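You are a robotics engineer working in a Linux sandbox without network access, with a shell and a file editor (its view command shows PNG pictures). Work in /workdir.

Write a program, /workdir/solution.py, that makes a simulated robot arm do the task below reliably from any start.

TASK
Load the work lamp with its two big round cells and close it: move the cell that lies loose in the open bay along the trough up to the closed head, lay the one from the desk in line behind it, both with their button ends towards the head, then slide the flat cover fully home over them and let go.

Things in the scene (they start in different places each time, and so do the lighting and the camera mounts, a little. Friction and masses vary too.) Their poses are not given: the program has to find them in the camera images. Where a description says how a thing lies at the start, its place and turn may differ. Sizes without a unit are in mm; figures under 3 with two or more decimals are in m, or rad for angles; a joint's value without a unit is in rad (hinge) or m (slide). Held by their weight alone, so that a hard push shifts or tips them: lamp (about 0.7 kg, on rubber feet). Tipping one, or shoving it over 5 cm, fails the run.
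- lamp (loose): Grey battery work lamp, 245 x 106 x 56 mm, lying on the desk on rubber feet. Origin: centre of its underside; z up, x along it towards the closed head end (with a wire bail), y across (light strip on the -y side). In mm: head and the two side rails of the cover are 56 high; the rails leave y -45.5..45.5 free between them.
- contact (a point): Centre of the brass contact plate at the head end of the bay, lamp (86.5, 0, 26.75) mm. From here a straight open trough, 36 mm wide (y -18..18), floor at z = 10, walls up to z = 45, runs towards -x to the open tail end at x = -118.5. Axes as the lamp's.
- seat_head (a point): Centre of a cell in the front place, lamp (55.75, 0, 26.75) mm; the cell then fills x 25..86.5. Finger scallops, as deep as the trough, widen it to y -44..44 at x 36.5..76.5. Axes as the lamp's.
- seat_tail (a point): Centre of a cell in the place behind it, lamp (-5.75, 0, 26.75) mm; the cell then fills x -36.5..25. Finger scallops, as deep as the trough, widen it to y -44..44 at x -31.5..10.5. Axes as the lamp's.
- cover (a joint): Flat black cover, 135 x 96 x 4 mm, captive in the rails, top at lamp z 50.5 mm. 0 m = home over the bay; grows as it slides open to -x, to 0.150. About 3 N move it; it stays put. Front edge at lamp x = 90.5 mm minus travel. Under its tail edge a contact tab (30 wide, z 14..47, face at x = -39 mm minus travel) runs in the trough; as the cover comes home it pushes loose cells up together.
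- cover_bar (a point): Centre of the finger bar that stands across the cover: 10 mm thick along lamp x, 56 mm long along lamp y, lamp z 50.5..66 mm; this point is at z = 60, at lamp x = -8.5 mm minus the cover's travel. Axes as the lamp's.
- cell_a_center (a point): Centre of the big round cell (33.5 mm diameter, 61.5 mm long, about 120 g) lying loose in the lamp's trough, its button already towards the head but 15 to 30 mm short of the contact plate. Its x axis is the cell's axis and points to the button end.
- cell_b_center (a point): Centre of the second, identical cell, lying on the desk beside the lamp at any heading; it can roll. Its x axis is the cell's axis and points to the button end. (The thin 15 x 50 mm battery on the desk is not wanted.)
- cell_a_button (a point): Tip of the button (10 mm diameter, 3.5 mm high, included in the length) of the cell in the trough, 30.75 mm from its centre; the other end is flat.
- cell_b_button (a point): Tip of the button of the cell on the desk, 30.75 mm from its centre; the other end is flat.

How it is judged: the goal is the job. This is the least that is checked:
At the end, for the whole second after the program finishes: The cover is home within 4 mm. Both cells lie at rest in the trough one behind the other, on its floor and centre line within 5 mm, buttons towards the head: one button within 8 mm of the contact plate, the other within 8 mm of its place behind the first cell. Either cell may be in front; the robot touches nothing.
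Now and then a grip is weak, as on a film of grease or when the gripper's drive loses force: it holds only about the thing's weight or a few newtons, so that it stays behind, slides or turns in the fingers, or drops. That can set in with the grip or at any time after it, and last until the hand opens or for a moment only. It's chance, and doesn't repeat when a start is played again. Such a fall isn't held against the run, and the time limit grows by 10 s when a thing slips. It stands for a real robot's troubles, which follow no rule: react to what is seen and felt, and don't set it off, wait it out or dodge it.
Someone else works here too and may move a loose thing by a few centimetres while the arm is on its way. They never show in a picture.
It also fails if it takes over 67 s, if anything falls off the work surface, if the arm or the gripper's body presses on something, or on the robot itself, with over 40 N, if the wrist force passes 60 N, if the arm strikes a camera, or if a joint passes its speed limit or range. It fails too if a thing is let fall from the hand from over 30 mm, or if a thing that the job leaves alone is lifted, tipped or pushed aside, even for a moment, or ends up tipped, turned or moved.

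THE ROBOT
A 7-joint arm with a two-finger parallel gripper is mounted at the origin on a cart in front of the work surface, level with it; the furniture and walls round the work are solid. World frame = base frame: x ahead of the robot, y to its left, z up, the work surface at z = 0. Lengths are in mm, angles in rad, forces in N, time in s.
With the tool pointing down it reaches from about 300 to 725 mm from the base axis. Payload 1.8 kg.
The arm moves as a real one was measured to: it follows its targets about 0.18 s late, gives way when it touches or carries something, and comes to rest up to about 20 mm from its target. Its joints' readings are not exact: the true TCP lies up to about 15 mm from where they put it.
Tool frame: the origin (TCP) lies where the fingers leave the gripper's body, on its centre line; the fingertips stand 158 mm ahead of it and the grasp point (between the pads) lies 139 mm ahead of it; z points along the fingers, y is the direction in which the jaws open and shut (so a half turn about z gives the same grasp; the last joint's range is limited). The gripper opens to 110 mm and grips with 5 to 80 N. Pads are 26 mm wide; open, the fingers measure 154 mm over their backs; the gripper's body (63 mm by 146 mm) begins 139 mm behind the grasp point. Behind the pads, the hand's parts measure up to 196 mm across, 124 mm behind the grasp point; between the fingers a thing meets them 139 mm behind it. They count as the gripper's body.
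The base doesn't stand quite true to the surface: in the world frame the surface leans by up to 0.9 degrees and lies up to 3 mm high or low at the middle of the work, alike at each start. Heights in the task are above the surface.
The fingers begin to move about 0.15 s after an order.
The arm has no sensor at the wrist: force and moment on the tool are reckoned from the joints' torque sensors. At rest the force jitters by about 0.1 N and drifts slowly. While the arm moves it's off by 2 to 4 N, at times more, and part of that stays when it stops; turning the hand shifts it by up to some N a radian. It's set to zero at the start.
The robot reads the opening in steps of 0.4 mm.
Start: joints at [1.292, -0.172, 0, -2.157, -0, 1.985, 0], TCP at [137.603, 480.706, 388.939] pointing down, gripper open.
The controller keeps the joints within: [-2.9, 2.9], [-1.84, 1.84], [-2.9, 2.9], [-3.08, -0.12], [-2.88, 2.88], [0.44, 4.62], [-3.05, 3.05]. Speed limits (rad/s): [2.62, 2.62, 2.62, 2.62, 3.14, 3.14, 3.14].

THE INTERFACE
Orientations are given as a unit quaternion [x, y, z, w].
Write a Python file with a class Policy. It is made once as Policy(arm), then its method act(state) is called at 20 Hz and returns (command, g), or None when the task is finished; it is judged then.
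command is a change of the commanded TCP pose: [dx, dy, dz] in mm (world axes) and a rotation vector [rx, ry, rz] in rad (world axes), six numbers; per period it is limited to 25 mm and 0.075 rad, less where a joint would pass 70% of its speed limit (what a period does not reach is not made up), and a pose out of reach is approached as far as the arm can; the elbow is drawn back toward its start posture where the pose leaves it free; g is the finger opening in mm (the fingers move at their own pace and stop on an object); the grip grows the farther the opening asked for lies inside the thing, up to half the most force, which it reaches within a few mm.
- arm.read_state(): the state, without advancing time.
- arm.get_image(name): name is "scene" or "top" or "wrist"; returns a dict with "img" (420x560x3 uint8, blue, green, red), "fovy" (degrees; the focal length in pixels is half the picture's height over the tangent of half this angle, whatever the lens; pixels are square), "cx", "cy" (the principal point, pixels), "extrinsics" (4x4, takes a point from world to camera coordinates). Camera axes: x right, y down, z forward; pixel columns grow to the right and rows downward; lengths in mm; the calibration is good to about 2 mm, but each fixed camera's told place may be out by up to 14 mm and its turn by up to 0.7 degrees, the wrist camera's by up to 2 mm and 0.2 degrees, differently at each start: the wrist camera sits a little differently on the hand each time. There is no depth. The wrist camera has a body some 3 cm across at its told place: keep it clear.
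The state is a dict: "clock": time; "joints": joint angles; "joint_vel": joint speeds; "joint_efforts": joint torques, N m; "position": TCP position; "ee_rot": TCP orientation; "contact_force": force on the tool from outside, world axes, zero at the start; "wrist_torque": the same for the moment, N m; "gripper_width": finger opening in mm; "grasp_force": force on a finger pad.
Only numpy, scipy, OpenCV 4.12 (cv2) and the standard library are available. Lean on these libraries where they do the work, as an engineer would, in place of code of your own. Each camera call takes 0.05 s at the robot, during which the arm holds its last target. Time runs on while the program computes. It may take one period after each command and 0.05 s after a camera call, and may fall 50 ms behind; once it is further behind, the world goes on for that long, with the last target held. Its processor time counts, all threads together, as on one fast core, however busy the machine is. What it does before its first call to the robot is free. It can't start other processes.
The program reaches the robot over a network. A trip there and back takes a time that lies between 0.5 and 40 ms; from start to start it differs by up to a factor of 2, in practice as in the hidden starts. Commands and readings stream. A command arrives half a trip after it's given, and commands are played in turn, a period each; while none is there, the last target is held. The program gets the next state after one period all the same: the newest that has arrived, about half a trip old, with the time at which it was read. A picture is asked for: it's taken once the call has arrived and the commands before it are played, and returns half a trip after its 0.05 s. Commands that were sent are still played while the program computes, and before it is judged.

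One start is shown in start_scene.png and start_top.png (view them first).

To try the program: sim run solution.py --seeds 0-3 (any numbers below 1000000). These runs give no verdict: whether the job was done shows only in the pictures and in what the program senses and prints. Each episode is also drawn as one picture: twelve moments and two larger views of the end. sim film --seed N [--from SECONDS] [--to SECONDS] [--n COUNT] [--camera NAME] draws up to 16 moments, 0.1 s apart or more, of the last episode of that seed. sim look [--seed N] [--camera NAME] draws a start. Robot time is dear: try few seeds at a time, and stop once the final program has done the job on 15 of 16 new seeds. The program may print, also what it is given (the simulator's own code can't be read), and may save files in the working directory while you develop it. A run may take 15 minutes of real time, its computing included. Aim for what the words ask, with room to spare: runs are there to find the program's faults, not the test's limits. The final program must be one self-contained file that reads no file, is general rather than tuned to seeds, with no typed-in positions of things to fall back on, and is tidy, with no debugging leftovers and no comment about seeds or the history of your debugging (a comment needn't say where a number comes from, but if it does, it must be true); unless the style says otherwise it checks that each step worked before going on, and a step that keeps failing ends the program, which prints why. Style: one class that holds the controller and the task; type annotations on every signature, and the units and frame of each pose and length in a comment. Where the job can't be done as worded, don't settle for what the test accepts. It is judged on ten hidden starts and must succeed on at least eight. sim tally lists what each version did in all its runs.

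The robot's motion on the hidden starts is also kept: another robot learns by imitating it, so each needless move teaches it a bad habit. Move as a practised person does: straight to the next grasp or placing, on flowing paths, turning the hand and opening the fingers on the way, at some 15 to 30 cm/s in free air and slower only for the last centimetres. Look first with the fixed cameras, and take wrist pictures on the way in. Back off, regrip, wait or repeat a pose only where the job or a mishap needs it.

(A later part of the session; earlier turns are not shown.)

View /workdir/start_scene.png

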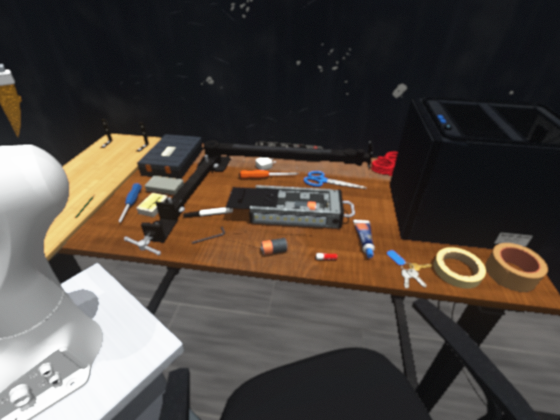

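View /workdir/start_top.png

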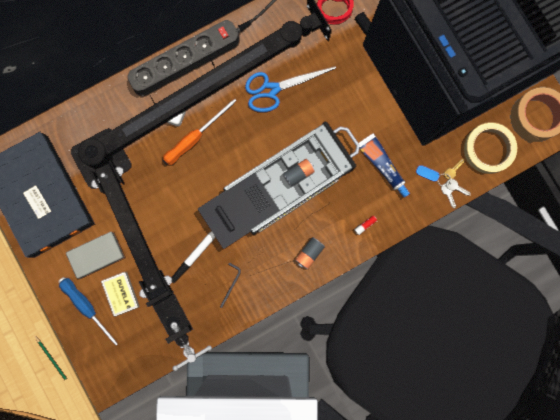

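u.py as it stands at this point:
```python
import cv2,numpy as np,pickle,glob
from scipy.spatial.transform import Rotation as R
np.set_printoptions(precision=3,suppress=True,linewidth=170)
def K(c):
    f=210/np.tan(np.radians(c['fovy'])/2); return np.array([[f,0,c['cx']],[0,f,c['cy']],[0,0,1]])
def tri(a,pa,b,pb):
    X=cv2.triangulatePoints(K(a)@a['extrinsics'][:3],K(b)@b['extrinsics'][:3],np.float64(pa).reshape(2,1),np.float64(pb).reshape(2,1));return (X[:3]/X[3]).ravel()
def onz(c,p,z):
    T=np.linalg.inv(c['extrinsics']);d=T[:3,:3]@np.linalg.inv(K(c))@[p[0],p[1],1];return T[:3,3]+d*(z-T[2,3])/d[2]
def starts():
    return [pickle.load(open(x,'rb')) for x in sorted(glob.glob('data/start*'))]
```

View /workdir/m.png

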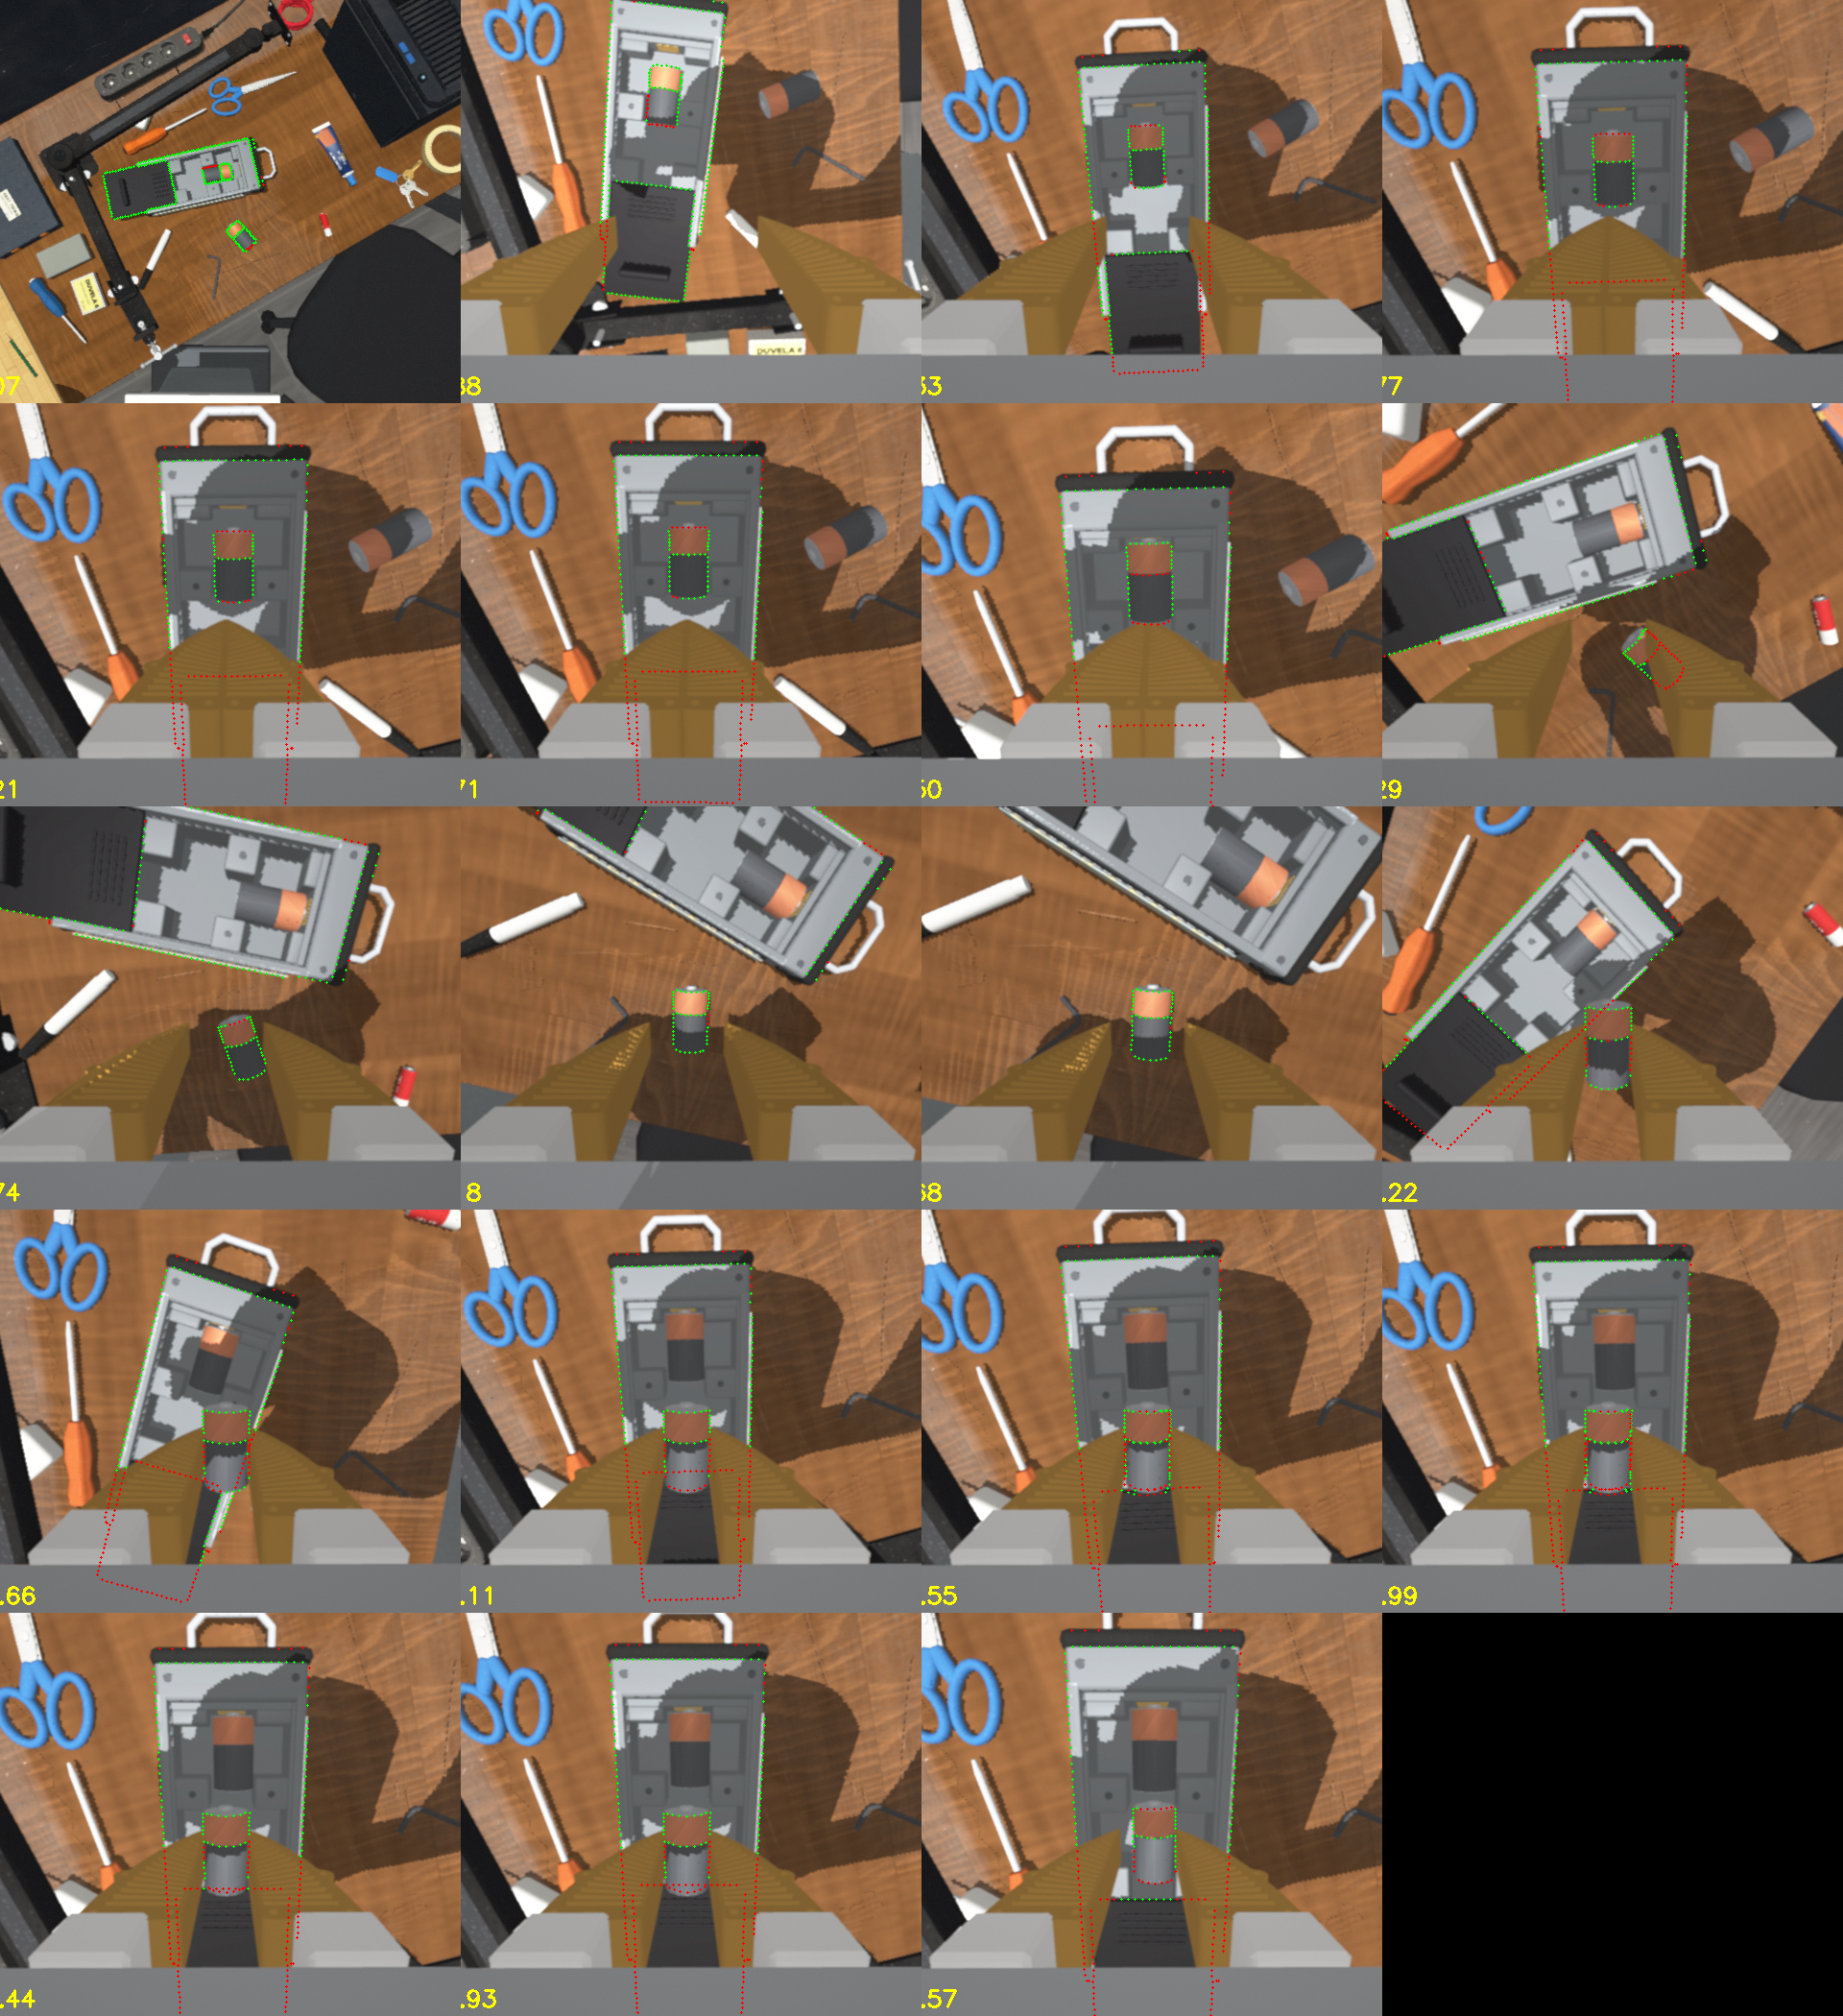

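```bash
cd /workdir; cat > kin.py <<'E'
from u import *
A_=[0,0,0,82.5,-82.5,0,88];D_=[333,0,316,0,384,0,0];AL=np.array([0,-1,1,1,-1,1,1])*np.pi/2
def frames(q):
    T=np.eye(4);o=[]
    for a,d,al,t in zip(A_,D_,AL,q):
        c,s,ca,sa=np.cos(t),np.sin(t),np.cos(al),np.sin(al)
        T=T@np.array([[c,-s,0,a],[s*ca,c*ca,-sa,-d*sa],[s*sa,c*sa,ca,d*ca],[0,0,0,1]]);o.append(T)
    return o
def pose(s):
    T=np.eye(4);T[:3,:3]=R.from_quat(s['ee_rot']).as_matrix();T[:3,3]=s['position'];return T
s0=pickle.load(open('probe0.pkl','rb'))[0][0][0]
TOOL=np.linalg.inv(frames(s0['joints'])[-1])@pose(s0)
def fk(q):
    F=frames(q);T=F[-1]@TOOL
    return T,np.array([np.r_[np.cross(f[:3,2],T[:3,3]-f[:3,3]),f[:3,2]] for f in F]).T
def ik(p,r,q):
    for _ in range(4):
        T,J=fk(q);q=q+np.linalg.pinv(J)@np.r_[p-T[:3,3],(r*R.from_matrix(T[:3,:3]).inv()).as_rotvec()]
    return q
def series(k):
    L=pickle.load(open('runs/%s.pkl'%k,'rb'))['log'][:-1]
    t=np.array([l['s']['clock'] for l in L]);Q=np.array([l['s']['joints'] for l in L])
    p=L[0]['s']['position'].copy();r=R.from_quat(L[0]['s']['ee_rot']);C=[]
    for i,l in enumerate(L):
        p=p+l['cmd'][:3];r=R.from_rotvec(l['cmd'][3:])*r
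        C.append(ik(p,r,np.array([np.interp(t[i]+.25,t,c) for c in Q.T])))
    return L,t,Q,np.array(C)
if __name__=='__main__':
    print(TOOL)
    L,t,Q,C=series('089332')
    print(max(np.abs(fk(l['s']['joints'])[0]-pose(l['s'])).max() for l in L))
    ts=np.r_[t[1:],t[-1]+.05]  # command is complete about then
    W,H=1900,260;im=np.full((H*7,W,3),255,np.uint8)
    for j in range(7):
        e=np.interp(t-.15,ts,C[:,j])-Q[:,j];v=np.array([l['s']['joint_vel'][j] for l in L])
        for y,c in ((0*e,(0,0,0)),(0*e+.01*4000,(200,200,200)),(0*e-.01*4000,(200,200,200)),(e*4000,(0,0,255)),(v*300,(255,0,0))):
            cv2.polylines(im,[np.c_[t/t[-1]*W,H*j+H/2-np.clip(y,-H/2,H/2)].astype(np.int32)],False,c,1,cv2.LINE_AA)
    cv2.imwrite('m.png',im)
E
python3 kin.py
```

View /workdir/m.png

```text
[[  1.    0.   -0.    0. ]
 [ -0.    1.   -0.   -0. ]
 [  0.    0.    1.  190.5]
 [  0.    0.    0.    1. ]]
6.821210263296962e-13
```

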